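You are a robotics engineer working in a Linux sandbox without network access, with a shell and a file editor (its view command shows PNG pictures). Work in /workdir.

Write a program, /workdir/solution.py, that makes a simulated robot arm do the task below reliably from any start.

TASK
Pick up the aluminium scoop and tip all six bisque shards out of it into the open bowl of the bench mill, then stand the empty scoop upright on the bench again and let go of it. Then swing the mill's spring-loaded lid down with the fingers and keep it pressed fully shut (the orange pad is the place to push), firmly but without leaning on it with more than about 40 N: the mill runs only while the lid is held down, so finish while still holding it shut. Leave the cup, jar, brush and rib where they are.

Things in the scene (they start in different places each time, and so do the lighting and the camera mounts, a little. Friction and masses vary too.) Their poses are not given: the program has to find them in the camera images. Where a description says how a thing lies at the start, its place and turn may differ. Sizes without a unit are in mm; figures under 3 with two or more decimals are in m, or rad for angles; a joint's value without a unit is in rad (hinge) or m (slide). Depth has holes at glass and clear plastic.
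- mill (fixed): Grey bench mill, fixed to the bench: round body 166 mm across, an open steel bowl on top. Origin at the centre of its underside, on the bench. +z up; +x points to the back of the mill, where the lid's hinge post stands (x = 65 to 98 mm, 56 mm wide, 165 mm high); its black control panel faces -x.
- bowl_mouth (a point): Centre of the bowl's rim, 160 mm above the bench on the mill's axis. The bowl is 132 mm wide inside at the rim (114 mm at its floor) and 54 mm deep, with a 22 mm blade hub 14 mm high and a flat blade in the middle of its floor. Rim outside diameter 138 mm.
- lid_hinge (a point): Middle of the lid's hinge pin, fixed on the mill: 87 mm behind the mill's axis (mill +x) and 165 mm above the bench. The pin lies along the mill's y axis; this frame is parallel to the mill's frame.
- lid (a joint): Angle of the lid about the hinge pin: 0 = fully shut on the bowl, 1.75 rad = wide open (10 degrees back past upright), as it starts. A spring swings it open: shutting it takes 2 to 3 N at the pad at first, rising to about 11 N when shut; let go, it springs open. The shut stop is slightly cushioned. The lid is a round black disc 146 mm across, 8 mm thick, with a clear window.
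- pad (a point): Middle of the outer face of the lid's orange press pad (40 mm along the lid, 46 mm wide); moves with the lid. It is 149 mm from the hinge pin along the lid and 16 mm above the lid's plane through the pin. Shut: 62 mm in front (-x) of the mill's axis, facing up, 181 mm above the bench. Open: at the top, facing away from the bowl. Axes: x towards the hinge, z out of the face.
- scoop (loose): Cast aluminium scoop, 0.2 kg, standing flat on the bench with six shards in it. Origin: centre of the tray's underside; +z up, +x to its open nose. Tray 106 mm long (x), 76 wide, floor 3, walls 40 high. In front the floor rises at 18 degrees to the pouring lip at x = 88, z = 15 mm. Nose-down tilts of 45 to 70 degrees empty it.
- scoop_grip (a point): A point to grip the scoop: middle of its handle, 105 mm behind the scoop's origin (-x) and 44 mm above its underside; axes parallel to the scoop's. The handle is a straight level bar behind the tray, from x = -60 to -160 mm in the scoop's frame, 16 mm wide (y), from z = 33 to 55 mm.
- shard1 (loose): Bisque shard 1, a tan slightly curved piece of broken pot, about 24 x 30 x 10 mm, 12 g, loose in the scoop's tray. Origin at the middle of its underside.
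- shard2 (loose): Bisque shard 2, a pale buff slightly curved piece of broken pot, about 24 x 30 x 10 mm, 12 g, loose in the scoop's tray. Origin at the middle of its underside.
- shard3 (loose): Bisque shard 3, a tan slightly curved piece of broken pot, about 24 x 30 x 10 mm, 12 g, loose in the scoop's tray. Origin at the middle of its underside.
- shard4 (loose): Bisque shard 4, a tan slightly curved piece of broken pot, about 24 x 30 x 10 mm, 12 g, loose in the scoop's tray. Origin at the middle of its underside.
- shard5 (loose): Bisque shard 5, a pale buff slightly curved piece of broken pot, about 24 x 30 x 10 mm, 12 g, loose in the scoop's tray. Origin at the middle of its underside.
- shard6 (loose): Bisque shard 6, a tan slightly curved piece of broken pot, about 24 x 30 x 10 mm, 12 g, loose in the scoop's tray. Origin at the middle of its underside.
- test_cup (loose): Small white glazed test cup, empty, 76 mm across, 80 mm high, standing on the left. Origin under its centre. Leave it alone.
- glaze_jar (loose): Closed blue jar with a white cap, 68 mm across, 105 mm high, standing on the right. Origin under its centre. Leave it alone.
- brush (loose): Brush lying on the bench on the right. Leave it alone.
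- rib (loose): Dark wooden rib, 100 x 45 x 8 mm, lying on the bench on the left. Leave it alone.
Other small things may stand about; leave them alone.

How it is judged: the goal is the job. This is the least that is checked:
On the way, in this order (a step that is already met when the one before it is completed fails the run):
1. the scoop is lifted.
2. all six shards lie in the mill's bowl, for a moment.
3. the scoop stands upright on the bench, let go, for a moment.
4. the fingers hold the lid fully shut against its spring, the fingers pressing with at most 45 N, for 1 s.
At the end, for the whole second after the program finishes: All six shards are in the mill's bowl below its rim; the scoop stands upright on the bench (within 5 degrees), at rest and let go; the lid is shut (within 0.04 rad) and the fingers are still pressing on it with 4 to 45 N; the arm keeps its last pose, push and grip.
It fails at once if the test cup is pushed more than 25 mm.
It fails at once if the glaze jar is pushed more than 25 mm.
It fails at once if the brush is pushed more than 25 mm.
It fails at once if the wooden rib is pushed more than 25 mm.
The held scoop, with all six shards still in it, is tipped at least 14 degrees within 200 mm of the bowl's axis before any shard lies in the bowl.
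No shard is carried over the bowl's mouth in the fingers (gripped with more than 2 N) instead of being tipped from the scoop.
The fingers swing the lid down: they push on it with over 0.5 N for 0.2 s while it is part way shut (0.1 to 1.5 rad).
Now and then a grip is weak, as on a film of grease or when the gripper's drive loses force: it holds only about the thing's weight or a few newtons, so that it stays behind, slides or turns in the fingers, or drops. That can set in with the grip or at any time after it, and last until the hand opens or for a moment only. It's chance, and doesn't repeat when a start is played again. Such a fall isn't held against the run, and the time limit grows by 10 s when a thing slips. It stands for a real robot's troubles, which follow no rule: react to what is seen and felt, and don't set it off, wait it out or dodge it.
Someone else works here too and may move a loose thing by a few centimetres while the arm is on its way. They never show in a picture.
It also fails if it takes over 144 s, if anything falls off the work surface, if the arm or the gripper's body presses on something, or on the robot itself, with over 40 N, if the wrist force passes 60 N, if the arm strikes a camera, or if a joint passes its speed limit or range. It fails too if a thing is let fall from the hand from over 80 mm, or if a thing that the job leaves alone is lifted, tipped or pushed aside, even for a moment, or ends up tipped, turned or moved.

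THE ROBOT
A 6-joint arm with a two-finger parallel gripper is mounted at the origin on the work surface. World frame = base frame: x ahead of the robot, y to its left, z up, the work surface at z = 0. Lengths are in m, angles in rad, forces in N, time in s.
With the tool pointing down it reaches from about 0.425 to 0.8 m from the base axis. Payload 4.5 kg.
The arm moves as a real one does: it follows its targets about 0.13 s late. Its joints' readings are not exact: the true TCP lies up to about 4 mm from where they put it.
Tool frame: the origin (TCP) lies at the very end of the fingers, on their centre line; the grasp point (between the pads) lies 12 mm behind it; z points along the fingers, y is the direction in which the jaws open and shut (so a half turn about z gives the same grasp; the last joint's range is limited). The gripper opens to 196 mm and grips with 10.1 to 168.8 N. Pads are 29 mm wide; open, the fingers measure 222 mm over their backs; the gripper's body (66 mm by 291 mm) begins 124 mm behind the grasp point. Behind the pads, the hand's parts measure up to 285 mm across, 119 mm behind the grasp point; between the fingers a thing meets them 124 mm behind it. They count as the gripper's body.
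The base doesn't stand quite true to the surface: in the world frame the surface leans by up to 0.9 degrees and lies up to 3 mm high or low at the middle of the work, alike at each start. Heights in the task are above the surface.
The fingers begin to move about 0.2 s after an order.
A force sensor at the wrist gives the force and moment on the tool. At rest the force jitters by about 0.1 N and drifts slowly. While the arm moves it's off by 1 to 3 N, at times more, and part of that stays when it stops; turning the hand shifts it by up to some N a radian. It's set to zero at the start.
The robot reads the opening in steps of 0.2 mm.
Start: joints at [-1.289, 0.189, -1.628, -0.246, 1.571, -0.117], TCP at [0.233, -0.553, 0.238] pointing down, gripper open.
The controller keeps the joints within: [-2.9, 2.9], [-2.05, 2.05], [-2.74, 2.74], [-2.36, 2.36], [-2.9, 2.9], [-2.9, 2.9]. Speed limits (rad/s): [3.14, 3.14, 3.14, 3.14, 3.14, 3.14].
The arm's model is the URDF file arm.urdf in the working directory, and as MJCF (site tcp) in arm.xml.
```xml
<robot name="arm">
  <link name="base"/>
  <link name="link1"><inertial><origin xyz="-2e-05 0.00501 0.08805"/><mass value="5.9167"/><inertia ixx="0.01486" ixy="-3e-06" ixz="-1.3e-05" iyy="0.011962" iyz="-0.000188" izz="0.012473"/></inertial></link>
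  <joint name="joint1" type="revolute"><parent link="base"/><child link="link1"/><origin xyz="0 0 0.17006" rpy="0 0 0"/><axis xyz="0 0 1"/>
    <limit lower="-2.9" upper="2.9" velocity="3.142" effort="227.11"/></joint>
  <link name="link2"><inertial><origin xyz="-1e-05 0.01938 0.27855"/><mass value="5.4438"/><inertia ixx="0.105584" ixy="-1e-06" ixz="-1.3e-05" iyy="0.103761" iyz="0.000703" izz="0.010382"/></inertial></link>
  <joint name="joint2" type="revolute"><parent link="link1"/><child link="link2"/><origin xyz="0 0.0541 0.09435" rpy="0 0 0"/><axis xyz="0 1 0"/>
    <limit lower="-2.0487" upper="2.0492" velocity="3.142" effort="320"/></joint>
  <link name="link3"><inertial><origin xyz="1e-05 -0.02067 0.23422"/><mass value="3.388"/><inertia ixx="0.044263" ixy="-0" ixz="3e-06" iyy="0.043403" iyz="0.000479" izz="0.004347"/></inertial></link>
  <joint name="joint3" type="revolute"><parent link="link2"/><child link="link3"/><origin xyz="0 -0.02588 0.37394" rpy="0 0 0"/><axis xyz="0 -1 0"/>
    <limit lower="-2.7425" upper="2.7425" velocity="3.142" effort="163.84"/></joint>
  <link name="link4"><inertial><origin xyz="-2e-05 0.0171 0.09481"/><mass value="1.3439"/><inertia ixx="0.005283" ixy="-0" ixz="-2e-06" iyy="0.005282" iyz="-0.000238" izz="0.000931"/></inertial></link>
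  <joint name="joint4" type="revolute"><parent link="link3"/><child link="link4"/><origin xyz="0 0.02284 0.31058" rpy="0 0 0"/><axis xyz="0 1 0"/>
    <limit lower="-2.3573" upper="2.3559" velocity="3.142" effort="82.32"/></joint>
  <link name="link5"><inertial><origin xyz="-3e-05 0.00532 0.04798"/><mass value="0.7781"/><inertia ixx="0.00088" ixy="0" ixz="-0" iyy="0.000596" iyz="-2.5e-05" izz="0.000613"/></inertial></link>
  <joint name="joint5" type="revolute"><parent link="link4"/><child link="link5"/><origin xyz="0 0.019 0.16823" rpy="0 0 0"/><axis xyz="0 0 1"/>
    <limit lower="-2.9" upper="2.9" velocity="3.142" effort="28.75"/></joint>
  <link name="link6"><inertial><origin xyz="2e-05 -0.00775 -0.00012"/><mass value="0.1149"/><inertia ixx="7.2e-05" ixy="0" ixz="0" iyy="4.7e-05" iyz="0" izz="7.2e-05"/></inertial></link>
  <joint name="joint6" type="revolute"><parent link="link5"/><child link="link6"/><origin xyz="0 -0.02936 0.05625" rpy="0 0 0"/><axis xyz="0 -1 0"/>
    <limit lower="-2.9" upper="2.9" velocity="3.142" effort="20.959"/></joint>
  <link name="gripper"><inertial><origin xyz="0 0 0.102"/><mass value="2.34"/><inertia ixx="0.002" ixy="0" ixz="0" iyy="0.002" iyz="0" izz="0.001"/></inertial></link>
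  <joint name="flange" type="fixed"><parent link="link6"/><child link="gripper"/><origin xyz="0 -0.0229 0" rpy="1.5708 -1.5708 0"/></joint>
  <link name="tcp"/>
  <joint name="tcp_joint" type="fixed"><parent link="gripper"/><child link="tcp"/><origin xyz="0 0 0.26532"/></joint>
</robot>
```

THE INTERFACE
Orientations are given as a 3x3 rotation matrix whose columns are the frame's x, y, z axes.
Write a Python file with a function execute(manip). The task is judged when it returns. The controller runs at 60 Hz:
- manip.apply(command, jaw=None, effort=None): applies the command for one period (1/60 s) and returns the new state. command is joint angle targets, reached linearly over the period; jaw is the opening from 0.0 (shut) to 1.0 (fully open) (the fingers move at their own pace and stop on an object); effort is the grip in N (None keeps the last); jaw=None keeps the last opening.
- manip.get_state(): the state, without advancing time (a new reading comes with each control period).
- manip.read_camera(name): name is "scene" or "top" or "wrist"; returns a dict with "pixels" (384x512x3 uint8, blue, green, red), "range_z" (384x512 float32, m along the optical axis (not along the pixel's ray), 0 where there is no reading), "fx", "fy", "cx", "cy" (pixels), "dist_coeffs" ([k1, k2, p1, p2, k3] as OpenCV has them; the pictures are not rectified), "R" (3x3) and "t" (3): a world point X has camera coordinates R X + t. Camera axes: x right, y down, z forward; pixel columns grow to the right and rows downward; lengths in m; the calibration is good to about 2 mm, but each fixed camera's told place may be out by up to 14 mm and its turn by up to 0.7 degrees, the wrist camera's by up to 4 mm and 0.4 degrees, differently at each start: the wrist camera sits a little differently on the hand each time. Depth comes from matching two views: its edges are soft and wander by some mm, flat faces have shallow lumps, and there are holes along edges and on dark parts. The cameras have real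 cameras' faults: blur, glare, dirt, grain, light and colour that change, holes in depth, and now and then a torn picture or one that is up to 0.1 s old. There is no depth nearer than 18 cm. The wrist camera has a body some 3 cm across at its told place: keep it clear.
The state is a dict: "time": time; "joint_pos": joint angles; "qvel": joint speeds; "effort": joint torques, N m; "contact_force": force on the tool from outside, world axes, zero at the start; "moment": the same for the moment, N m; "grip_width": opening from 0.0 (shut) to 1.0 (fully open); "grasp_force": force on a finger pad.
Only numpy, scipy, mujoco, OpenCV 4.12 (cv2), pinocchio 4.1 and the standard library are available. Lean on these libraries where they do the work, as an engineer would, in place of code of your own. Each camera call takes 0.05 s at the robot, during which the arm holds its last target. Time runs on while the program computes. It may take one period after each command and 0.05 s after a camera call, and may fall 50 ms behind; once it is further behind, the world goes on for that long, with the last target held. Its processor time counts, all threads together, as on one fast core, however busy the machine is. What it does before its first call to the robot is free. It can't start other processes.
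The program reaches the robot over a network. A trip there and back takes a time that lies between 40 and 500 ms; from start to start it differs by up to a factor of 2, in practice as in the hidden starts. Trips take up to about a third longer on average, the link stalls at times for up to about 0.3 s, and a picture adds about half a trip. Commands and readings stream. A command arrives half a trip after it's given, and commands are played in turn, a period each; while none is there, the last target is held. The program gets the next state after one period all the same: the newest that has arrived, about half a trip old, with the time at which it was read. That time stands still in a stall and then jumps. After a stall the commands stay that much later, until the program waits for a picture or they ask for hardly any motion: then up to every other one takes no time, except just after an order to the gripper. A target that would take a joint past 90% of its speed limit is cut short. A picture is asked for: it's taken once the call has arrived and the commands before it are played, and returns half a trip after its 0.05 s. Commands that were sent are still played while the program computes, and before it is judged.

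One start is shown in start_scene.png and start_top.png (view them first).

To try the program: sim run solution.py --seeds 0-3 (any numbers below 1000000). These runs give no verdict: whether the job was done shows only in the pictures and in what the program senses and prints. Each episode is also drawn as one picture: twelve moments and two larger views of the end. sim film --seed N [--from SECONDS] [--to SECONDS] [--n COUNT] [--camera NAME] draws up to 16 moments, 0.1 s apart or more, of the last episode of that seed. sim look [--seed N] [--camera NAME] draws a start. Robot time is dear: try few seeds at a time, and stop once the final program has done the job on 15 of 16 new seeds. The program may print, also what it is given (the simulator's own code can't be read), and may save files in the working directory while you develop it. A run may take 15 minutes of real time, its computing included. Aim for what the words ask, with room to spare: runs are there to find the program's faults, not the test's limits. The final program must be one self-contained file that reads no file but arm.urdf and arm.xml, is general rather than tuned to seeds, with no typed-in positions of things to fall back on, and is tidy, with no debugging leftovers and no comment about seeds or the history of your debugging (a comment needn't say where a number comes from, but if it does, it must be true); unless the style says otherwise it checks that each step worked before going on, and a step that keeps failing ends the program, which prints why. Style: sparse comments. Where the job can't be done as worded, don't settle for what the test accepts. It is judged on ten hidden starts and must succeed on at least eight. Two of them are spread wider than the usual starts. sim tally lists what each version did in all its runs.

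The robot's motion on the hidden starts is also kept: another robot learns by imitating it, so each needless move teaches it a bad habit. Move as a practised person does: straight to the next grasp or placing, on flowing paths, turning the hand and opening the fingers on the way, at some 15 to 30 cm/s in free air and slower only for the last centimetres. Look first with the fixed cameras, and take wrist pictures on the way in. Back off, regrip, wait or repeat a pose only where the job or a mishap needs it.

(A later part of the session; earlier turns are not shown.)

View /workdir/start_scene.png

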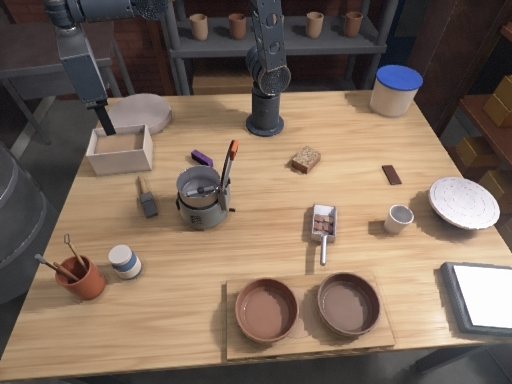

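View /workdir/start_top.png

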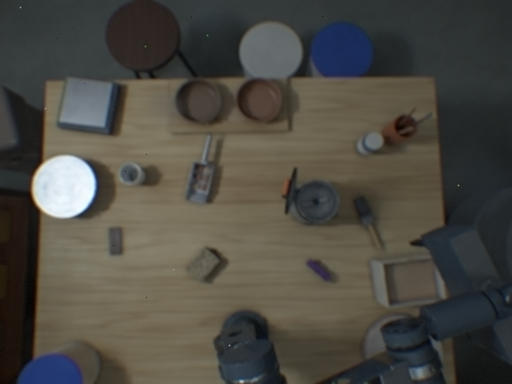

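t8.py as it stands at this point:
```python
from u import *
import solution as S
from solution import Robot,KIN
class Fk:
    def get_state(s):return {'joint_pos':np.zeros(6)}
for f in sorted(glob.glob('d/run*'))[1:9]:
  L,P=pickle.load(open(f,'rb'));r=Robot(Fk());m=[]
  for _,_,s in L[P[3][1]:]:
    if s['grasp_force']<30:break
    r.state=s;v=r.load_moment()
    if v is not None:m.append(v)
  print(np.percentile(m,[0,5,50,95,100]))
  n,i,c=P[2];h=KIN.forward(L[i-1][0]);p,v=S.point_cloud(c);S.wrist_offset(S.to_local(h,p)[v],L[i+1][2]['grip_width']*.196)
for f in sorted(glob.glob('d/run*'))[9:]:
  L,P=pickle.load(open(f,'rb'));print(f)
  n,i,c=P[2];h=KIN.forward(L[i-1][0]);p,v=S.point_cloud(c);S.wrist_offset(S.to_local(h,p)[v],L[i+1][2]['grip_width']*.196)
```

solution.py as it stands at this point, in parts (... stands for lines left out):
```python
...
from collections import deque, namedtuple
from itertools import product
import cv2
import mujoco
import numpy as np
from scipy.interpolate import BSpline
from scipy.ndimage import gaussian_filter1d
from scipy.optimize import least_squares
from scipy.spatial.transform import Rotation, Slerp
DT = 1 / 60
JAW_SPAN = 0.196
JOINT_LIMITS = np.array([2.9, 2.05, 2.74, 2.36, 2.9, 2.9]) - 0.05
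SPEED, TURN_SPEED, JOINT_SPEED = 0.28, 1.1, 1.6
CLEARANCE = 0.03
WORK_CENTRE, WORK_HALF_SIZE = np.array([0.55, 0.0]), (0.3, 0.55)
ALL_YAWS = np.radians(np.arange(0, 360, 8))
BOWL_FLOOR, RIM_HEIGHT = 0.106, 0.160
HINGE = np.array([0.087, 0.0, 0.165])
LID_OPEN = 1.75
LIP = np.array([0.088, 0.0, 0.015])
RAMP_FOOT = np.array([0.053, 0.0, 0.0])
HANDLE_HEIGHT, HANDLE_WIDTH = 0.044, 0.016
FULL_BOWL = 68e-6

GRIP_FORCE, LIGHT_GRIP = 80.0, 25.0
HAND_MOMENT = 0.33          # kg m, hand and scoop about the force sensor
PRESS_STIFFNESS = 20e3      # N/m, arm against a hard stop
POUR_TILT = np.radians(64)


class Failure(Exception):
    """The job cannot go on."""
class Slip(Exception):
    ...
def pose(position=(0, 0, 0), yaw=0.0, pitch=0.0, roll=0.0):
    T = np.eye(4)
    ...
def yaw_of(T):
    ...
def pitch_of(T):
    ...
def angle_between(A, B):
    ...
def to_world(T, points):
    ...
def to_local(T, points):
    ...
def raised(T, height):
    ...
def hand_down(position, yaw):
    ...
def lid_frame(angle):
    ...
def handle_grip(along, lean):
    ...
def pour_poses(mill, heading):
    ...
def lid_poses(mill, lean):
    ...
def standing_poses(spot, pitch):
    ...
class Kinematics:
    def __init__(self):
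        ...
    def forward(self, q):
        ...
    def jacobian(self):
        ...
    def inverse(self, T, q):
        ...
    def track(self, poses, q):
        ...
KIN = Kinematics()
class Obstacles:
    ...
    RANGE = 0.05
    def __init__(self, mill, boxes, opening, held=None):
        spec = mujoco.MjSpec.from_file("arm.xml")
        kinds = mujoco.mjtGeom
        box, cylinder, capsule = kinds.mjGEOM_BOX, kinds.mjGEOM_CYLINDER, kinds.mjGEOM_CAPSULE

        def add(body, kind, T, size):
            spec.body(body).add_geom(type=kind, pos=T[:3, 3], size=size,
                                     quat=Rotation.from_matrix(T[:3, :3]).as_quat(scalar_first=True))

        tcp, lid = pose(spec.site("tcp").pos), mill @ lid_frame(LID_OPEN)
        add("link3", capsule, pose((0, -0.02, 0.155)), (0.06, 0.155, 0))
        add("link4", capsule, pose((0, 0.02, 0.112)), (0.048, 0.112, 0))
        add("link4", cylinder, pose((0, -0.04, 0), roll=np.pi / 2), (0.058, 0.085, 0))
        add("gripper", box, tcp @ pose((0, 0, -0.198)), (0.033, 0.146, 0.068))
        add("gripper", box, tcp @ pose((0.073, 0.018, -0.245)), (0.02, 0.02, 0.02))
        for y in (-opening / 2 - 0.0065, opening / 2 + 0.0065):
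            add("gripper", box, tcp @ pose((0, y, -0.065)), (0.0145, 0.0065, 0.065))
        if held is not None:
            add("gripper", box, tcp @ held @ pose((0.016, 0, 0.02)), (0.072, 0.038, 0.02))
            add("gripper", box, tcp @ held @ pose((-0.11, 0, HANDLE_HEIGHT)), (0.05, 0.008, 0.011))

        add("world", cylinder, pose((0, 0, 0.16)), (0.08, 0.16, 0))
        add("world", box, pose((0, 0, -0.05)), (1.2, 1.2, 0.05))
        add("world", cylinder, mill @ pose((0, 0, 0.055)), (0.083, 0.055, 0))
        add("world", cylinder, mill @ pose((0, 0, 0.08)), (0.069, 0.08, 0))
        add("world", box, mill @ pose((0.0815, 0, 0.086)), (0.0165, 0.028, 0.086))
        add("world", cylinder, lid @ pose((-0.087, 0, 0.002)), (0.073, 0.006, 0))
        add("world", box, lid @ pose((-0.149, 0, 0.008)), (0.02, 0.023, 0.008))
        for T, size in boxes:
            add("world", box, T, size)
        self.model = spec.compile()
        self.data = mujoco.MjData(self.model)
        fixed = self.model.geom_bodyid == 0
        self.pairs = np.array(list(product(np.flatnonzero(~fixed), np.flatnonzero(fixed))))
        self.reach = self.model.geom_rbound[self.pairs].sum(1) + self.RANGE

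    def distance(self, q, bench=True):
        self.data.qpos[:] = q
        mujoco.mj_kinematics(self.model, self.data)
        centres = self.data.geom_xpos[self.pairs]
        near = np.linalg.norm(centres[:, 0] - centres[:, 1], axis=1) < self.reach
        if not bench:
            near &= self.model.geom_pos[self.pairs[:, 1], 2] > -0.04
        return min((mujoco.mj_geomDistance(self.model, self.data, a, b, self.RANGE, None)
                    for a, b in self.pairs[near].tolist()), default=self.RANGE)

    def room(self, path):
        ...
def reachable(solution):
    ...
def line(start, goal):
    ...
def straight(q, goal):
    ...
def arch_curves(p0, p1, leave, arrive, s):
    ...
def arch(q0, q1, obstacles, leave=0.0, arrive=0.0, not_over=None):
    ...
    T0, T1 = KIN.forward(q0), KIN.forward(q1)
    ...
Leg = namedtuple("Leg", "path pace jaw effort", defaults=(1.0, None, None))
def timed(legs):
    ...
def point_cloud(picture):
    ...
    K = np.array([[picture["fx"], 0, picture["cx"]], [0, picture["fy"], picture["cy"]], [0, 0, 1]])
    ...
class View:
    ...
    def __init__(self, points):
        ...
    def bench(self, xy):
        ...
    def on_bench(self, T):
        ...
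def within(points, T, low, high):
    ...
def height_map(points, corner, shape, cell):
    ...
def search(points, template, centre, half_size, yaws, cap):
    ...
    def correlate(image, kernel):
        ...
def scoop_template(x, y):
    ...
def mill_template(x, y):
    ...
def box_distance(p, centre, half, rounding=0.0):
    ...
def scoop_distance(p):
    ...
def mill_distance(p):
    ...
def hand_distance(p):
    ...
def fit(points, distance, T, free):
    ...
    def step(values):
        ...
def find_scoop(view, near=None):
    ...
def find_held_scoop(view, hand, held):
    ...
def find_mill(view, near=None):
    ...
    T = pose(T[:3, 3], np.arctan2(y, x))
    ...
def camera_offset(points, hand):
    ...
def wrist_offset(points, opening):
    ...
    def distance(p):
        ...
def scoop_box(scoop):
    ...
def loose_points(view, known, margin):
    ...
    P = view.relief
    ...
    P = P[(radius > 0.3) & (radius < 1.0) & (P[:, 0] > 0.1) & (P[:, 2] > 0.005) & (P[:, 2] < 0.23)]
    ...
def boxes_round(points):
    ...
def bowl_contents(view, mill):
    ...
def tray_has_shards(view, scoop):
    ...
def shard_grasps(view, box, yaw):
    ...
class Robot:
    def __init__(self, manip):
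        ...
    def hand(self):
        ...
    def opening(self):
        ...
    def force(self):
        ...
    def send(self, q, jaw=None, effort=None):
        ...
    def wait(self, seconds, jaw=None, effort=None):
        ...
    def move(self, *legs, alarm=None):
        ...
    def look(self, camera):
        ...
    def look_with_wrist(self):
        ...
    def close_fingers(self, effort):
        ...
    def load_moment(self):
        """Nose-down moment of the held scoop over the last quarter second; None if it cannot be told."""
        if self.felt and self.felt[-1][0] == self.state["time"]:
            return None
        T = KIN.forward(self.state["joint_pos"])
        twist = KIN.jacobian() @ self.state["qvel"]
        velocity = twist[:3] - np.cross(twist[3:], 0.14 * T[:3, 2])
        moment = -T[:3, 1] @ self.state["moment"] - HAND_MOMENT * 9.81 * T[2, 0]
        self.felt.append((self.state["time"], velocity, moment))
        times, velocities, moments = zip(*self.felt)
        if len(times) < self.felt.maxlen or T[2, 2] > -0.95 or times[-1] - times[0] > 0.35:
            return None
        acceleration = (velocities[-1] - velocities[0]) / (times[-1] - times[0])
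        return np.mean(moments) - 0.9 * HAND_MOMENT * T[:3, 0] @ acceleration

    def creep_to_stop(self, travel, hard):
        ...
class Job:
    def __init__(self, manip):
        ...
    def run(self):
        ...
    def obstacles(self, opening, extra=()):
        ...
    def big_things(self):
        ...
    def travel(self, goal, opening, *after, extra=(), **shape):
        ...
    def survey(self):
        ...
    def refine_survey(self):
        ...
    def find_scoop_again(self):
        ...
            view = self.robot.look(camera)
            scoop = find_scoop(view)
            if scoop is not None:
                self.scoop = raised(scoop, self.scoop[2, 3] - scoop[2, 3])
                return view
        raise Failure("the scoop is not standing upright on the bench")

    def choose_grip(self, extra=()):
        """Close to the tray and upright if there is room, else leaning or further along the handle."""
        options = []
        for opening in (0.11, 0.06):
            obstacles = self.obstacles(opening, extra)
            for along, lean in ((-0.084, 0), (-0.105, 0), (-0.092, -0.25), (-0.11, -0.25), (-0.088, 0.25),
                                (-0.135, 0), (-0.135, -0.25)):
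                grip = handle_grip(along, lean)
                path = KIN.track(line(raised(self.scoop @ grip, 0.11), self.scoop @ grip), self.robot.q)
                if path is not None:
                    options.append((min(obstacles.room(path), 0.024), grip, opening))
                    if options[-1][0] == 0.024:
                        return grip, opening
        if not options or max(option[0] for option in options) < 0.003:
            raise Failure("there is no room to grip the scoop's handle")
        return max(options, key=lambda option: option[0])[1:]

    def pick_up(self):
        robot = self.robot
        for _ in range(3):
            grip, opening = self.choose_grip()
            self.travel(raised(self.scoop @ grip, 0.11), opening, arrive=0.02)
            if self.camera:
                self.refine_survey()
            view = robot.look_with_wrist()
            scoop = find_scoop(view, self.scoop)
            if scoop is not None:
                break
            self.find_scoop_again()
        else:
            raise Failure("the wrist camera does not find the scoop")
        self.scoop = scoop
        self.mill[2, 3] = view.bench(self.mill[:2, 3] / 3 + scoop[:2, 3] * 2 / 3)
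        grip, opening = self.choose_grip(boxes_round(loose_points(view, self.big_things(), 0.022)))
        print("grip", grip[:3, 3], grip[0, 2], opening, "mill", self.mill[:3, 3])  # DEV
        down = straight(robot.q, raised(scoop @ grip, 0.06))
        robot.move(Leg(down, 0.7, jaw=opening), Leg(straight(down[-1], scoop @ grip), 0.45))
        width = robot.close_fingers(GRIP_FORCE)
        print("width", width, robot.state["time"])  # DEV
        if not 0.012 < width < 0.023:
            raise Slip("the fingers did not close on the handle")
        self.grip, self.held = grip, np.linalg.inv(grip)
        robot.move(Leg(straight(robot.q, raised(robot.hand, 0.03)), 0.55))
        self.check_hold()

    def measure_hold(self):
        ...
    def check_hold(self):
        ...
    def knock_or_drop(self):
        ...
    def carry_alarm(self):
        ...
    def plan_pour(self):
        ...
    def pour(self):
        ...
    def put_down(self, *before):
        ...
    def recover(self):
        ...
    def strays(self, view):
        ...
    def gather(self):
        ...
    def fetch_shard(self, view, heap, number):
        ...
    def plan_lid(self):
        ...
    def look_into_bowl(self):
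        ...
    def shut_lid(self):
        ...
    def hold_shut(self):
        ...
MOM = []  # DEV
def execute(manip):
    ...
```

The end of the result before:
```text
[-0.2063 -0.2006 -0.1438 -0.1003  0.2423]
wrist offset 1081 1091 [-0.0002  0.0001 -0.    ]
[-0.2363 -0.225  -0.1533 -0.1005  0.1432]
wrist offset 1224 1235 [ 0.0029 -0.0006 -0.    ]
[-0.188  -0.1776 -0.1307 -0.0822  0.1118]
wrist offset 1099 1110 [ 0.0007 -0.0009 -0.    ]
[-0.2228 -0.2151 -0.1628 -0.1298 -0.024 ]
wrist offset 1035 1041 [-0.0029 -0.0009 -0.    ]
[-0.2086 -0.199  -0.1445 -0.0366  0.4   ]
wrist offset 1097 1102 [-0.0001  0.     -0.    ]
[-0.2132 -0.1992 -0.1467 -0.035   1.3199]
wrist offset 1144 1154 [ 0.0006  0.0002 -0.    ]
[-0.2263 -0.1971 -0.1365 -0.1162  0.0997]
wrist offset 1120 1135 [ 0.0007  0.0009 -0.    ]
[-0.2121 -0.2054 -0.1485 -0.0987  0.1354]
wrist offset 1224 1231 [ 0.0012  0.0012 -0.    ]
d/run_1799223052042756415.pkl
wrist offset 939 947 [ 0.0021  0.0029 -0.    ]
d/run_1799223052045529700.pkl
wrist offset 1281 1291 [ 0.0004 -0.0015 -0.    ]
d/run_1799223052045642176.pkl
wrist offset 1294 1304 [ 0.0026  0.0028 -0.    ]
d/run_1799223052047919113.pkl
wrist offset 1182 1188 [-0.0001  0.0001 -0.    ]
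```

```bash
cd /workdir; python3 - <<'E'
s=open('solution.py').read()
s=s.replace('moment = -T[:3, 1] @ self.state["moment"] - HAND_MOMENT * 9.81 * T[2, 0]','moment = T[:3, 1] @ self.state["moment"] + HAND_MOMENT * 9.81 * T[2, 0]')
s=s.replace("return np.mean(moments) - 0.9","return np.mean(moments) + 0.9")
s=s.replace("""        if len(times) < self.felt.maxlen or T[2, 2] > -0.95 or times[-1] - times[0] > 0.35:
""","""        if len(times) < self.felt.maxlen or times[-1] - times[0] > 0.35 or T[2, 2] > -0.95 or T[2, 3] < 0.04:
""")
s=s.replace("moment = T[:3, 1] @","moment = -T[:3, 1] @").replace('["moment"] + HAND','["moment"] - HAND').replace("return np.mean(moments) + 0.9 * HAND_MOMENT * T[:3, 0] @ acceleration","return 0.9 * HAND_MOMENT * T[:3, 0] @ acceleration - np.mean(moments)")
s=s.replace('moment = -T[:3, 1] @ self.state["moment"] - HAND_MOMENT * 9.81 * T[2, 0]','moment = T[:3, 1] @ self.state["moment"] + HAND_MOMENT * 9.81 * T[2, 0]').replace("return 0.9 * HAND_MOMENT * T[:3, 0] @ acceleration - np.mean(moments)","return np.mean(moments) + 0.9 * HAND_MOMENT * T[:3, 0] @ acceleration")
open('solution.py','w').write(s)
E
grep -n "HAND_MOMENT" solution.py; python3 t8.py | grep '^\['
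cat > mock.py <<'E'
import sys,time,builtins,numpy as np
import solution as S
from solution import *
np.set_printoptions(precision=3,suppress=True,linewidth=170)
class M:
    def __init__(s): s.q=np.array([-1.289,.189,-1.628,-.246,1.571,-.117]);s.t=0;s.w=1.;s.Q=[];s.hold=False
    def get_state(s):
        z=KIN.forward(s.q)[2,3]
        return dict(time=s.t,joint_pos=s.q,qvel=np.zeros(6),contact_force=np.array([0,0,11+np.clip((.179-z)*14e3,0,10)])*s.lid if hasattr(s,'lid') else np.zeros(3),moment=np.zeros(3),grip_width=s.w,grasp_force=80.*(s.w<.1))
    def apply(s,q,jaw=None,effort=None):
        s.q=q;s.t+=DT;s.Q.append(q)
        if jaw is not None:s.w=max(jaw,.08 if effort==80 else 0)
        return s.get_state()
class V:
    def bench(s,xy):return 0.
def trial(k,wide,verbose=False):
    r=np.random.default_rng(k);side=r.choice([-1,1]);e=wide
    while 1:
        mill=pose((r.uniform(.45-.04*e,.59+.04*e),side*r.uniform(.1-.04*e,.3+.04*e),0),np.radians(r.uniform(38-15*e,88+15*e)))
        sc=pose((r.uniform(.47-.04*e,.61+.04*e),-side*r.uniform(.13-.04*e,.29+.04*e),0),np.radians(r.uniform(122-15*e,178+15*e)))
        if np.linalg.norm(mill[:2,3]-sc[:2,3])>.32:break
    boxes=[(pose((.845,-.03,.033)),(.1,.22,.033)),(pose((.645,-.46,.055)),(.04,.04,.055)),(pose((.53,.46,.04)),(.045,.045,.04)),(pose((.73,-.58,.1)),(.055,.055,.1)),(pose((.55,.665,.042)),(.11,.11,.042)),(pose((.195,-.573,.057)),(.08,.107,.057)),(pose((.28,.145,.023)),(.03,.044,.023)),(pose((.43,-.45,.012)),(.09,.025,.012))]
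    m=M();j=Job(m);pics=[]
    Robot.look=Robot.look_with_wrist=lambda s,c=None:(s.offsets.setdefault('top',np.zeros(3)),V())[1]
    Robot.load_moment=lambda s:None
    S.find_mill=lambda v,n=None:mill.copy();S.find_scoop=lambda v,n=None:sc.copy();S.find_held_scoop=lambda v,h,b:b
    S.loose_points=lambda *a:None;S.boxes_round=lambda p:list(boxes);S.bowl_contents=lambda v,mm:(setattr(m,'lid',1),1)[1]
    log=[];S.print=lambda *a:log.append(a)
    t=time.process_time()
    try:j.run();res='ok'
    except Failure as f:res=str(f)
    t=time.process_time()-t
    h=[a for a in log if a[0]=='heading'];g=[a for a in log if a[0]=='grip']
    if res!='ok' or verbose or t>1.5:print(k,res,'T %.1f cpu %.1f'%(m.t,t),'mill',mill[:2,3],round(np.degrees(yaw_of(mill))),'scoop',sc[:2,3],round(np.degrees(yaw_of(sc))%360),g[0][1:4] if g else '',[(round(a[1]),round(a[2],3)) for a in h])
    return res=='ok',m.t,m
if __name__=='__main__':
    R=[trial(k,float(sys.argv[1]),len(sys.argv)>3)[:2] for k in range(int(sys.argv[2]))];R=np.array(R);print(R[:,0].mean(),np.percentile(R[R[:,0]>0,1],[0,50,100]))
E
python3 mock.py 0 60 & python3 mock.py 1 60 > w.txt; wait; echo; cat w.txt
```

```text
30:HAND_MOMENT = 0.33          # kg m, hand and scoop about the force sensor
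658:        moment = T[:3, 1] @ self.state["moment"] + HAND_MOMENT * 9.81 * T[2, 0]
664:        return np.mean(moments) + 0.9 * HAND_MOMENT * T[:3, 0] @ acceleration
[0.1107 0.1238 0.1554 0.2012 0.2063]
[0.0992 0.1107 0.1533 0.2279 0.2363]
[0.0868 0.0921 0.1432 0.1784 0.188 ]
[0.1164 0.142  0.1642 0.2154 0.2228]
[0.1096 0.1256 0.1536 0.2004 0.2086]
[0.1113 0.1277 0.1513 0.1994 0.2132]
[0.1043 0.1203 0.1434 0.1978 0.2263]
[0.0958 0.1018 0.1526 0.2059 0.2121]
0 there is no clear path for the arm T 9.1 cpu 0.4 mill [0.488 0.108] 39 scoop [ 0.584 -0.276] 156 (array([-0.084,  0.   ,  0.014]), np.float64(1.4997597826618576e-32), 0.11) [(79, 0.033)]
1 ok T 25.7 cpu 1.6 mill [ 0.583 -0.129] 85 scoop [0.514 0.198] 168 (array([-0.105,  0.   ,  0.014]), np.float64(1.4997597826618576e-32), 0.11) [(185, 0.039)]
3 there is no clear path for the arm T 8.6 cpu 0.3 mill [0.483 0.26 ] 67 scoop [ 0.483 -0.199] 149 (array([-0.084,  0.   ,  0.014]), np.float64(1.4997597826618576e-32), 0.11) [(107, 0.033)]
10 there is no clear path for the arm T 9.4 cpu 0.3 mill [0.479 0.266] 45 scoop [ 0.542 -0.152] 161 (array([-0.084,  0.   ,  0.014]), np.float64(1.4997597826618576e-32), 0.11) [(85, 0.033)]
27 there is no clear way to tip the scoop over the bowl T 6.0 cpu 0.4 mill [ 0.494 -0.124] 54 scoop [0.6   0.256] 123 (array([-0.095,  0.   ,  0.015]), np.float64(-0.24740395925452294), 0.11) []
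30 there is no clear way to tip the scoop over the bowl T 5.8 cpu 0.2 mill [ 0.51  -0.118] 68 scoop [0.58  0.269] 140 (array([-0.095,  0.   ,  0.015]), np.float64(-0.24740395925452294), 0.11) []
37 there is no clear way to tip the scoop over the bowl T 6.0 cpu 0.3 mill [ 0.459 -0.137] 43 scoop [0.589 0.242] 136 (array([-0.095,  0.   ,  0.015]), np.float64(-0.24740395925452294), 0.11) []
50 there is no clear path for the arm T 8.4 cpu 0.4 mill [0.567 0.21 ] 87 scoop [ 0.503 -0.234] 126 (array([-0.084,  0.   ,  0.014]), np.float64(1.4997597826618576e-32), 0.11) [(117, 0.04)]
54 there is no clear way to tip the scoop over the bowl T 5.9 cpu 0.6 mill [ 0.523 -0.116] 67 scoop [0.482 0.203] 159 (array([-0.095,  0.   ,  0.015]), np.float64(-0.24740395925452294), 0.11) []
0.8666666666666667 [20.617 22.35  27.4  ]

18 there is no room to grip the scoop's handle T 0.0 cpu 0.0 mill [0.568 0.139] 30 scoop [ 0.643 -0.225] 162  []
24 there is no clear path for the arm T 12.1 cpu 0.7 mill [ 0.499 -0.221] 64 scoop [0.554 0.227] 182 (array([-0.084,  0.   ,  0.014]), np.float64(1.4997597826618576e-32), 0.11) [(74, 0.049)]
25 there is no room to grip the scoop's handle T 2.2 cpu 0.1 mill [0.583 0.094] 41 scoop [ 0.599 -0.31 ] 137  []
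27 there is no clear way to tip the scoop over the bowl T 6.1 cpu 0.4 mill [ 0.479 -0.094] 49 scoop [0.635 0.28 ] 108 (array([-0.095,  0.   ,  0.015]), np.float64(-0.24740395925452294), 0.06) []
30 there is no clear way to tip the scoop over the bowl T 6.4 cpu 0.4 mill [ 0.504 -0.086] 70 scoop [0.602 0.298] 135 (array([-0.095,  0.   ,  0.015]), np.float64(-0.24740395925452294), 0.11) []
37 there is no clear way to tip the scoop over the bowl T 6.2 cpu 0.5 mill [ 0.424 -0.111] 32 scoop [0.617 0.258] 128 (array([-0.095,  0.   ,  0.015]), np.float64(-0.24740395925452294), 0.06) []
43 there is no room to grip the scoop's handle T 0.0 cpu 0.0 mill [0.468 0.178] 59 scoop [ 0.64  -0.304] 131  []
46 there is no room to grip the scoop's handle T 0.0 cpu 0.0 mill [0.427 0.136] 73 scoop [ 0.635 -0.11 ] 161  []
47 there is no clear way to tip the scoop over the bowl T 5.8 cpu 0.3 mill [ 0.576 -0.19 ] 31 scoop [0.643 0.167] 124 (array([-0.095,  0.   ,  0.015]), np.float64(-0.24740395925452294), 0.06) []
52 there is no room to grip the scoop's handle T 2.0 cpu 0.1 mill [0.536 0.205] 24 scoop [ 0.551 -0.322] 141  []
56 there is no clear path for the arm T 11.3 cpu 0.6 mill [ 0.414 -0.335] 81 scoop [0.55  0.147] 159 (array([-0.084,  0.   ,  0.014]), np.float64(1.4997597826618576e-32), 0.11) [(191, 0.029)]
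0.8166666666666667 [20.467 22.433 26.717]
```

```bash
cd /workdir; cat > t9.py <<'E'
from mock import *
import traceback
oa=S.arch
def arch(q0,q1,ob,**k):
    try:return oa(q0,q1,ob,**k)
    except Failure:
        print(' arch fail',q0,q1,KIN.forward(q0)[:3,3],KIN.forward(q1)[:3,3],ob.distance(q0),ob.distance(q1),k);raise
S.arch=arch
op=Job.plan_pour
def pp(self):
    try:return op(self)
    except Failure:
        grip=np.linalg.inv(self.held);l,b=self.obstacles(.016),Obstacles(self.mill,self.boxes,.016)
        for h in range(-110,111,20):
            P=[T@grip for T in pour_poses(self.mill,yaw_of(self.mill)+np.radians(h))];p=KIN.track(P,self.robot.q)
            print('  ',h,None if p is None else (l.room(p[:4]),b.room(p)))
        raise
Job.plan_pour=pp
for k in (0,3,50,27,54):trial(k,0)
for k in (24,56):trial(k,1)
E
python3 t9.py
```

```text
 arch fail [-0.244 -0.201 -1.962 -0.198  1.421  1.522] [-0.535  0.739 -1.467 -0.635  1.571 -0.116] [ 0.449 -0.088  0.26 ] [ 0.661 -0.31   0.039] 0.05 0.02499999994842553 {'arrive': 0.04, 'leave': 0.0}
0 there is no clear path for the arm T 9.1 cpu 0.4 mill [0.488 0.108] 39 scoop [ 0.584 -0.276] 156 (array([-0.084,  0.   ,  0.014]), np.float64(1.4997597826618576e-32), 0.11) [(79, 0.033)]
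 arch fail [ 0.083  0.025 -1.779 -0.265  1.424  1.353] [-0.528  0.493 -1.948 -0.87   1.571  0.016] [0.542 0.069 0.26 ] [ 0.555 -0.243  0.039] 0.05 0.02499927227991066 {'arrive': 0.04, 'leave': 0.0}
3 there is no clear path for the arm T 8.6 cpu 0.3 mill [0.483 0.26 ] 67 scoop [ 0.483 -0.199] 149 (array([-0.084,  0.   ,  0.014]), np.float64(1.4997597826618576e-32), 0.11) [(107, 0.033)]
 arch fail [ 0.005  0.292 -1.486 -0.274  1.437  1.106] [-0.612  0.537 -1.864 -0.83   1.571  0.337] [0.657 0.031 0.26 ] [ 0.552 -0.302  0.039] 0.05 0.02499999990219481 {'arrive': 0.04, 'leave': 0.0}
50 there is no clear path for the arm T 8.4 cpu 0.3 mill [0.567 0.21 ] 87 scoop [ 0.503 -0.234] 126 (array([-0.084,  0.   ,  0.014]), np.float64(1.4997597826618576e-32), 0.11) [(117, 0.04)]
   -110 None
   -90 None
   -70 None
   -50 None
   -30 None
   -10 None
   10 (0.03454548147655703, 0.009817192393328338)
   30 (0.03454387727564043, 0.0054826425861567146)
   50 (0.03454151935216651, -0.0010472175176442107)
   70 None
   90 None
   110 None
27 there is no clear way to tip the scoop over the bowl T 6.0 cpu 0.4 mill [ 0.494 -0.124] 54 scoop [0.6   0.256] 123 (array([-0.095,  0.   ,  0.015]), np.float64(-0.24740395925452294), 0.11) []
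   -110 None
   -90 None
   -70 None
   -50 None
   -30 None
   -10 (0.03454567101307962, 0.0)
   10 (0.03454457969288056, 0.0)
   30 (0.03454272820563942, 0.0)
   50 None
   70 None
   90 None
   110 None
54 there is no clear way to tip the scoop over the bowl T 5.9 cpu 0.6 mill [ 0.523 -0.116] 67 scoop [0.482 0.203] 159 (array([-0.095,  0.   ,  0.015]), np.float64(-0.24740395925452294), 0.11) []
 arch fail [-0.798  0.151 -1.669 -0.324  1.44   1.055] [ 0.242  0.632 -1.679 -0.741  1.571  0.204] [ 0.442 -0.413  0.26 ] [0.638 0.23  0.039] 0.05 0.025000002736449915 {'arrive': 0.04, 'leave': 0.0}
24 there is no clear path for the arm T 12.1 cpu 0.7 mill [ 0.499 -0.221] 64 scoop [0.554 0.227] 182 (array([-0.084,  0.   ,  0.014]), np.float64(1.4997597826618576e-32), 0.11) [(74, 0.049)]
 arch fail [-0.606  0.304 -1.498 -0.336  1.678 -0.792] [ 0.074  0.555 -1.828 -0.813  1.571  0.437] [ 0.61  -0.297  0.26 ] [0.628 0.117 0.039] 0.027109309515250413 0.02499996789762102 {'arrive': 0.04, 'leave': 0.0}
56 there is no clear path for the arm T 11.3 cpu 0.7 mill [ 0.414 -0.335] 81 scoop [0.55  0.147] 159 (array([-0.084,  0.   ,  0.014]), np.float64(1.4997597826618576e-32), 0.11) [(191, 0.029)]
```

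```bash
cd /workdir; python3 - <<'E'
s=open('solution.py').read()
s=s.replace('''add("world", box, pose((0, 0, -0.05)), (1.2, 1.2, 0.05))''','''add("world", kinds.mjGEOM_PLANE, pose(), (1, 1, 1))''')
s=s.replace('''        self.reach = self.model.geom_rbound[self.pairs].sum(1) + self.RANGE
''','''        self.reach = self.model.geom_rbound[self.pairs].sum(1) + self.RANGE
        self.with_bench = self.model.geom_type[self.pairs[:, 1]] == kinds.mjGEOM_PLANE
''')
s=s.replace('''        if not bench:
            near &= self.model.geom_pos[self.pairs[:, 1], 2] > -0.04
''','''        near[self.with_bench] = bench
''')
open('solution.py','w').write(s)
E
cat > t10.py <<'E'
from mock import *
def worst(ob,path):
    b=(1,)
    for k,q in enumerate(path):
        ob.distance(q)
        for a,c in ob.pairs.tolist():
            d=mujoco.mj_geomDistance(ob.model,ob.data,a,c,.05,None)
            if d<b[0]:b=(round(d,3),k,ob.model.body(ob.model.geom_bodyid[a]).name,a-7,c)
    return b
for xy,yaw in (((.523,-.116),67),((.52,.295),44)):
 mill=pose((*xy,0),np.radians(yaw))
 for g in ((-.084,0),(-.12,0),(-.092,-.25),(-.088,.25)):
  grip=handle_grip(*g);b=Obstacles(mill,[],.016);print(g)
  for h in range(-30,111,20):
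    P=[T@grip for T in pour_poses(mill,yaw_of(mill)+np.radians(h))];p=KIN.track(P,np.array([.3,.5,-1.7,-.6,1.57,.5]))
    print('  ',h,None if p is None else worst(b,p))
E
python3 t10.py; python3 mock.py 0 60
```

```text
(-0.084, 0)
   -30 (0.04, 14, 'gripper', 3, 6)
   -10 (0.049, 14, 'gripper', 3, 6)
   10 (0.049, 14, 'gripper', 3, 6)
   30 (0.04, 14, 'gripper', 3, 6)
   50 (0.025, 14, 'gripper', 3, 6)
   70 None
   90 None
   110 None
(-0.12, 0)
   -30 (0.05, 0, 'link3', 0, 0)
   -10 (0.05, 0, 'link3', 0, 0)
   10 (0.05, 0, 'link3', 0, 0)
   30 (0.05, 0, 'link3', 0, 0)
   50 (0.05, 0, 'link3', 0, 0)
   70 (0.049, 14, 'gripper', 3, 6)
   90 None
   110 None
(-0.092, -0.25)
   -30 (0.05, 0, 'link3', 0, 0)
   -10 (0.05, 0, 'link3', 0, 0)
   10 (0.05, 0, 'link3', 0, 0)
   30 (0.05, 0, 'link3', 0, 0)
   50 (0.05, 0, 'link3', 0, 0)
   70 (0.049, 14, 'gripper', 3, 6)
   90 (0.049, 14, 'gripper', 3, 6)
   110 (0.05, 0, 'link3', 0, 0)
(-0.088, 0.25)
   -30 None
   -10 (0.0, 13, 'gripper', 3, 6)
   10 (0.01, 14, 'gripper', 3, 6)
   30 (0.005, 14, 'gripper', 3, 6)
   50 None
   70 None
   90 None
   110 None
(-0.084, 0)
   -30 None
   -10 None
   10 None
   30 None
   50 (0.0, 13, 'gripper', 3, 6)
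   70 (0.016, 14, 'gripper', 3, 6)
   90 (0.019, 14, 'gripper', 3, 6)
   110 (0.029, 11, 'gripper', 3, 6)
(-0.12, 0)
   -30 None
   -10 None
   10 None
   30 None
   50 (0.05, 0, 'link3', 0, 0)
   70 (0.049, 14, 'gripper', 3, 6)
   90 (0.049, 14, 'gripper', 3, 6)
   110 (0.05, 0, 'link3', 0, 0)
(-0.092, -0.25)
   -30 None
   -10 None
   10 None
   30 None
   50 (0.05, 0, 'link3', 0, 0)
   70 (0.049, 14, 'gripper', 3, 6)
   90 (0.049, 14, 'gripper', 3, 6)
   110 (0.05, 0, 'link3', 0, 0)
(-0.088, 0.25)
   -30 None
   -10 None
   10 None
   30 None
   50 None
   70 (-0.006, 14, 'gripper', 3, 6)
   90 (-0.003, 13, 'gripper', 3, 6)
   110 None
1 ok T 25.7 cpu 1.6 mill [ 0.583 -0.129] 85 scoop [0.514 0.198] 168 (array([-0.105,  0.   ,  0.014]), np.float64(1.4997597826618576e-32), 0.11) [(185, 0.039)]
27 there is no clear way to tip the scoop over the bowl T 6.0 cpu 0.4 mill [ 0.494 -0.124] 54 scoop [0.6   0.256] 123 (array([-0.095,  0.   ,  0.015]), np.float64(-0.24740395925452294), 0.11) []
30 there is no clear way to tip the scoop over the bowl T 5.8 cpu 0.2 mill [ 0.51  -0.118] 68 scoop [0.58  0.269] 140 (array([-0.095,  0.   ,  0.015]), np.float64(-0.24740395925452294), 0.11) []
37 there is no clear way to tip the scoop over the bowl T 6.0 cpu 0.3 mill [ 0.459 -0.137] 43 scoop [0.589 0.242] 136 (array([-0.095,  0.   ,  0.015]), np.float64(-0.24740395925452294), 0.11) []
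54 there is no clear way to tip the scoop over the bowl T 5.9 cpu 0.5 mill [ 0.523 -0.116] 67 scoop [0.482 0.203] 159 (array([-0.095,  0.   ,  0.015]), np.float64(-0.24740395925452294), 0.11) []
0.9333333333333333 [20.583 22.283 27.4  ]
```

```bash
cd /workdir; python3 - <<'E'
s=open('solution.py').read()
i=s.index("    def choose_grip");j=s.index("    def pick_up")
s=s[:i]+'''    def choose_grip(self, extra=()):
        """Close to the tray, leaning back a little and with the fingers wide, as far as there is room."""
        obstacles = {opening: self.obstacles(opening, extra) for opening in (0.11, 0.07, 0.045)}
        options = []
        for along, lean in ((-0.085, -0.15), (-0.084, 0), (-0.105, 0), (-0.105, -0.15), (-0.09, -0.3),
                            (-0.135, 0), (-0.135, -0.3)):
            grip = handle_grip(along, lean)
            path = KIN.track(line(raised(self.scoop @ grip, 0.2), self.scoop @ grip), self.robot.q)
            for opening in obstacles if path is not None else ():
                room = obstacles[opening].room(path[3:])
                if room > 0.022:
                    return grip, opening
                options.append((room, grip, opening))
        room, grip, opening = max(options, key=lambda option: option[0], default=(0, None, None))
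        if room < 0.003:
            raise Failure("there is no room to grip the scoop's handle")
        return grip, opening

'''+s[j:]
open('solution.py','w').write(s)
s=open('mock.py').read()
s=s.replace("        if np.linalg.norm(mill[:2,3]-sc[:2,3])>.32:break\n","        pts=to_world(sc,[(x,y,.02) for x,y in ((-.16,0),(-.11,0),(-.055,.038),(-.055,-.038),(.088,.038),(.088,-.038))])\n        if np.linalg.norm(mill[:2,3]-sc[:2,3])>.32 and min(box_distance(to_local(T,pts),0,h).min() for T,h in boxes)>.02:break\n")
l=[x for x in s.split('\n') if x.startswith('    boxes=')][0];s=s.replace(l+'\n','').replace("    while 1:",l+"\n    while 1:")
s=s.replace("g[0][1:4] if g else ''","np.round([g[0][1][0],g[0][2],g[0][3]],3) if g else ''")
open('mock.py','w').write(s)
E
python3 mock.py 0 150 & python3 mock.py 1 150 > w.txt & python3 mock.py 0 25 v > v.txt; wait; echo; cat w.txt v.txt
```

```text
1 there is no clear path for the arm T 12.6 cpu 2.2 mill [ 0.583 -0.129] 85 scoop [0.514 0.198] 168 [-0.081  0.149  0.11 ] [(185, 0.038)]
33 there is no clear path for the arm T 12.1 cpu 0.4 mill [0.53  0.282] 51 scoop [ 0.552 -0.187] 164 [-0.081  0.149  0.11 ] [(121, 0.033)]
38 ok T 26.6 cpu 1.5 mill [ 0.52  -0.188] 62 scoop [0.489 0.142] 163 [-0.081  0.149  0.11 ] [(152, 0.033)]
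54 there is no clear path for the arm T 0.0 cpu 0.4 mill [ 0.523 -0.116] 67 scoop [0.482 0.203] 159  []
61 ok T 27.2 cpu 1.7 mill [ 0.558 -0.234] 73 scoop [0.531 0.29 ] 178 [-0.081  0.149  0.11 ] [(163, 0.033)]
107 ok T 26.4 cpu 1.6 mill [ 0.517 -0.201] 75 scoop [0.539 0.142] 145 [-0.084  0.     0.11 ] [(75, 0.05)]
145 there is no clear path for the arm T 12.5 cpu 0.4 mill [0.488 0.274] 48 scoop [ 0.593 -0.239] 137 [-0.081  0.149  0.11 ] [(118, 0.033)]
0.9733333333333334 [20.45  21.925 28.   ]

27 there is no room to grip the scoop's handle T 0.0 cpu 0.0 mill [ 0.479 -0.094] 49 scoop [0.635 0.28 ] 108  []
30 there is no room to grip the scoop's handle T 0.0 cpu 0.0 mill [ 0.504 -0.086] 70 scoop [0.602 0.298] 135  []
34 ok T 26.7 cpu 2.1 mill [ 0.602 -0.128] 75 scoop [0.537 0.279] 183 [-0.081  0.149  0.11 ] [(175, 0.038)]
36 ok T 27.6 cpu 1.6 mill [ 0.498 -0.31 ] 55 scoop [0.58  0.213] 153 [-0.081  0.149  0.11 ] [(155, 0.038)]
40 there is no clear path for the arm T 9.2 cpu 0.4 mill [0.563 0.324] 28 scoop [ 0.582 -0.311] 148 [-0.084  0.     0.045] [(128, 0.024)]
48 ok T 27.5 cpu 1.6 mill [ 0.541 -0.204] 79 scoop [0.574 0.297] 158 [-0.081  0.149  0.11 ] [(179, 0.038)]
61 ok T 26.6 cpu 1.6 mill [ 0.58  -0.248] 80 scoop [0.525 0.329] 193 [-0.081  0.149  0.045] [(180, 0.038), (70, 0.05)]
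69 there is no clear path for the arm T 12.8 cpu 1.9 mill [ 0.526 -0.302] 82 scoop [0.535 0.286] 154 [-0.081  0.149  0.11 ] [(182, 0.038)]
91 there is no clear path for the arm T 11.4 cpu 0.4 mill [0.61  0.289] 46 scoop [ 0.614 -0.307] 131 [-0.084  0.     0.07 ] [(-64, 0.029)]
102 ok T 27.7 cpu 1.6 mill [ 0.539 -0.291] 47 scoop [0.581 0.201] 184 [-0.081  0.149  0.11 ] [(147, 0.038)]
113 there is no room to grip the scoop's handle T 0.0 cpu 0.0 mill [ 0.448 -0.073] 80 scoop [0.537 0.237] 132  []
117 there is no clear path for the arm T 18.2 cpu 1.1 mill [ 0.445 -0.229] 52 scoop [0.543 0.163] 167 [-0.081  0.149  0.11 ] [(152, 0.038)]
119 there is no clear path for the arm T 11.4 cpu 0.8 mill [ 0.414 -0.217] 101 scoop [0.46  0.301] 124 [-0.081  0.149  0.11 ] [(201, 0.038)]
120 ok T 24.9 cpu 2.1 mill [ 0.423 -0.13 ] 75 scoop [0.557 0.225] 154 [-0.126  0.296  0.11 ] [(175, 0.05)]
148 there is no clear path for the arm T 13.6 cpu 1.9 mill [ 0.531 -0.267] 77 scoop [0.515 0.317] 181 [-0.081  0.149  0.11 ] [(167, 0.033)]
0.94 [20.317 22.35  28.2  ]
0 ok T 20.9 cpu 0.4 mill [0.488 0.108] 39 scoop [ 0.584 -0.276] 156 [-0.081  0.149  0.11 ] [(109, 0.033)]
1 there is no clear path for the arm T 12.6 cpu 2.2 mill [ 0.583 -0.129] 85 scoop [0.514 0.198] 168 [-0.081  0.149  0.11 ] [(185, 0.038)]
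2 ok T 22.0 cpu 0.3 mill [0.492 0.263] 43 scoop [ 0.554 -0.247] 133 [-0.081  0.149  0.11 ] [(123, 0.033)]
3 ok T 21.4 cpu 0.4 mill [0.483 0.26 ] 67 scoop [ 0.483 -0.199] 149 [-0.081  0.149  0.11 ] [(117, 0.043)]
4 ok T 21.8 cpu 0.3 mill [0.522 0.295] 42 scoop [ 0.555 -0.19 ] 167 [-0.081  0.149  0.11 ] [(112, 0.033)]
5 ok T 20.9 cpu 0.4 mill [0.563 0.203] 52 scoop [ 0.478 -0.191] 145 [-0.081  0.149  0.11 ] [(112, 0.034)]
6 ok T 24.2 cpu 0.6 mill [ 0.496 -0.236] 44 scoop [0.477 0.266] 122 [-0.081  0.149  0.11 ] [(64, 0.05)]
7 ok T 21.4 cpu 0.4 mill [0.565 0.259] 61 scoop [ 0.512 -0.175] 136 [-0.081  0.149  0.11 ] [(111, 0.043)]
8 ok T 20.8 cpu 0.3 mill [0.588 0.164] 77 scoop [ 0.592 -0.193] 147 [-0.081  0.149  0.07 ] [(107, 0.05)]
9 ok T 27.0 cpu 0.8 mill [ 0.49  -0.221] 77 scoop [0.57  0.276] 170 [-0.081  0.149  0.11 ] [(177, 0.038)]
10 ok T 21.3 cpu 0.4 mill [0.479 0.266] 45 scoop [ 0.542 -0.152] 161 [-0.081  0.149  0.11 ] [(125, 0.033)]
11 ok T 24.2 cpu 0.4 mill [ 0.52 -0.22] 39 scoop [0.491 0.279] 126 [-0.081  0.149  0.11 ] [(69, 0.05)]
12 ok T 21.9 cpu 0.3 mill [0.466 0.279] 81 scoop [ 0.47  -0.217] 128 [-0.081  0.149  0.11 ] [(121, 0.05)]
13 ok T 22.0 cpu 0.3 mill [0.57  0.262] 51 scoop [ 0.481 -0.281] 156 [-0.081  0.149  0.11 ] [(111, 0.034)]
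14 ok T 26.3 cpu 1.0 mill [ 0.501 -0.241] 81 scoop [0.56  0.218] 165 [-0.081  0.149  0.11 ] [(181, 0.038)]
15 ok T 20.7 cpu 0.4 mill [0.564 0.169] 40 scoop [ 0.55  -0.153] 162 [-0.081  0.149  0.11 ] [(110, 0.033)]
16 ok T 20.5 cpu 0.3 mill [0.57  0.109] 78 scoop [ 0.496 -0.241] 131 [-0.081  0.149  0.11 ] [(98, 0.05)]
17 ok T 21.0 cpu 0.3 mill [0.473 0.212] 56 scoop [ 0.5   -0.192] 146 [-0.081  0.149  0.11 ] [(116, 0.034)]
18 ok T 20.9 cpu 0.3 mill [0.55  0.156] 42 scoop [ 0.606 -0.22 ] 158 [-0.081  0.149  0.045] [(112, 0.033)]
19 ok T 21.2 cpu 0.3 mill [0.58  0.155] 41 scoop [ 0.513 -0.245] 166 [-0.081  0.149  0.11 ] [(101, 0.034)]
20 ok T 21.3 cpu 0.4 mill [0.588 0.239] 60 scoop [ 0.56  -0.173] 139 [-0.081  0.149  0.11 ] [(110, 0.043)]
21 ok T 25.1 cpu 0.4 mill [ 0.535 -0.242] 42 scoop [0.558 0.287] 146 [-0.081  0.149  0.11 ] [(62, 0.05)]
22 ok T 21.2 cpu 0.3 mill [0.478 0.118] 71 scoop [ 0.534 -0.288] 170 [-0.081  0.149  0.11 ] [(111, 0.05)]
23 ok T 24.2 cpu 0.7 mill [ 0.54  -0.126] 44 scoop [0.561 0.267] 133 [-0.081  0.149  0.11 ] [(84, 0.05)]
24 ok T 26.9 cpu 1.1 mill [ 0.507 -0.215] 63 scoop [0.549 0.221] 171 [-0.081  0.149  0.11 ] [(163, 0.038)]
0.96 [20.45  21.425 26.983]
```

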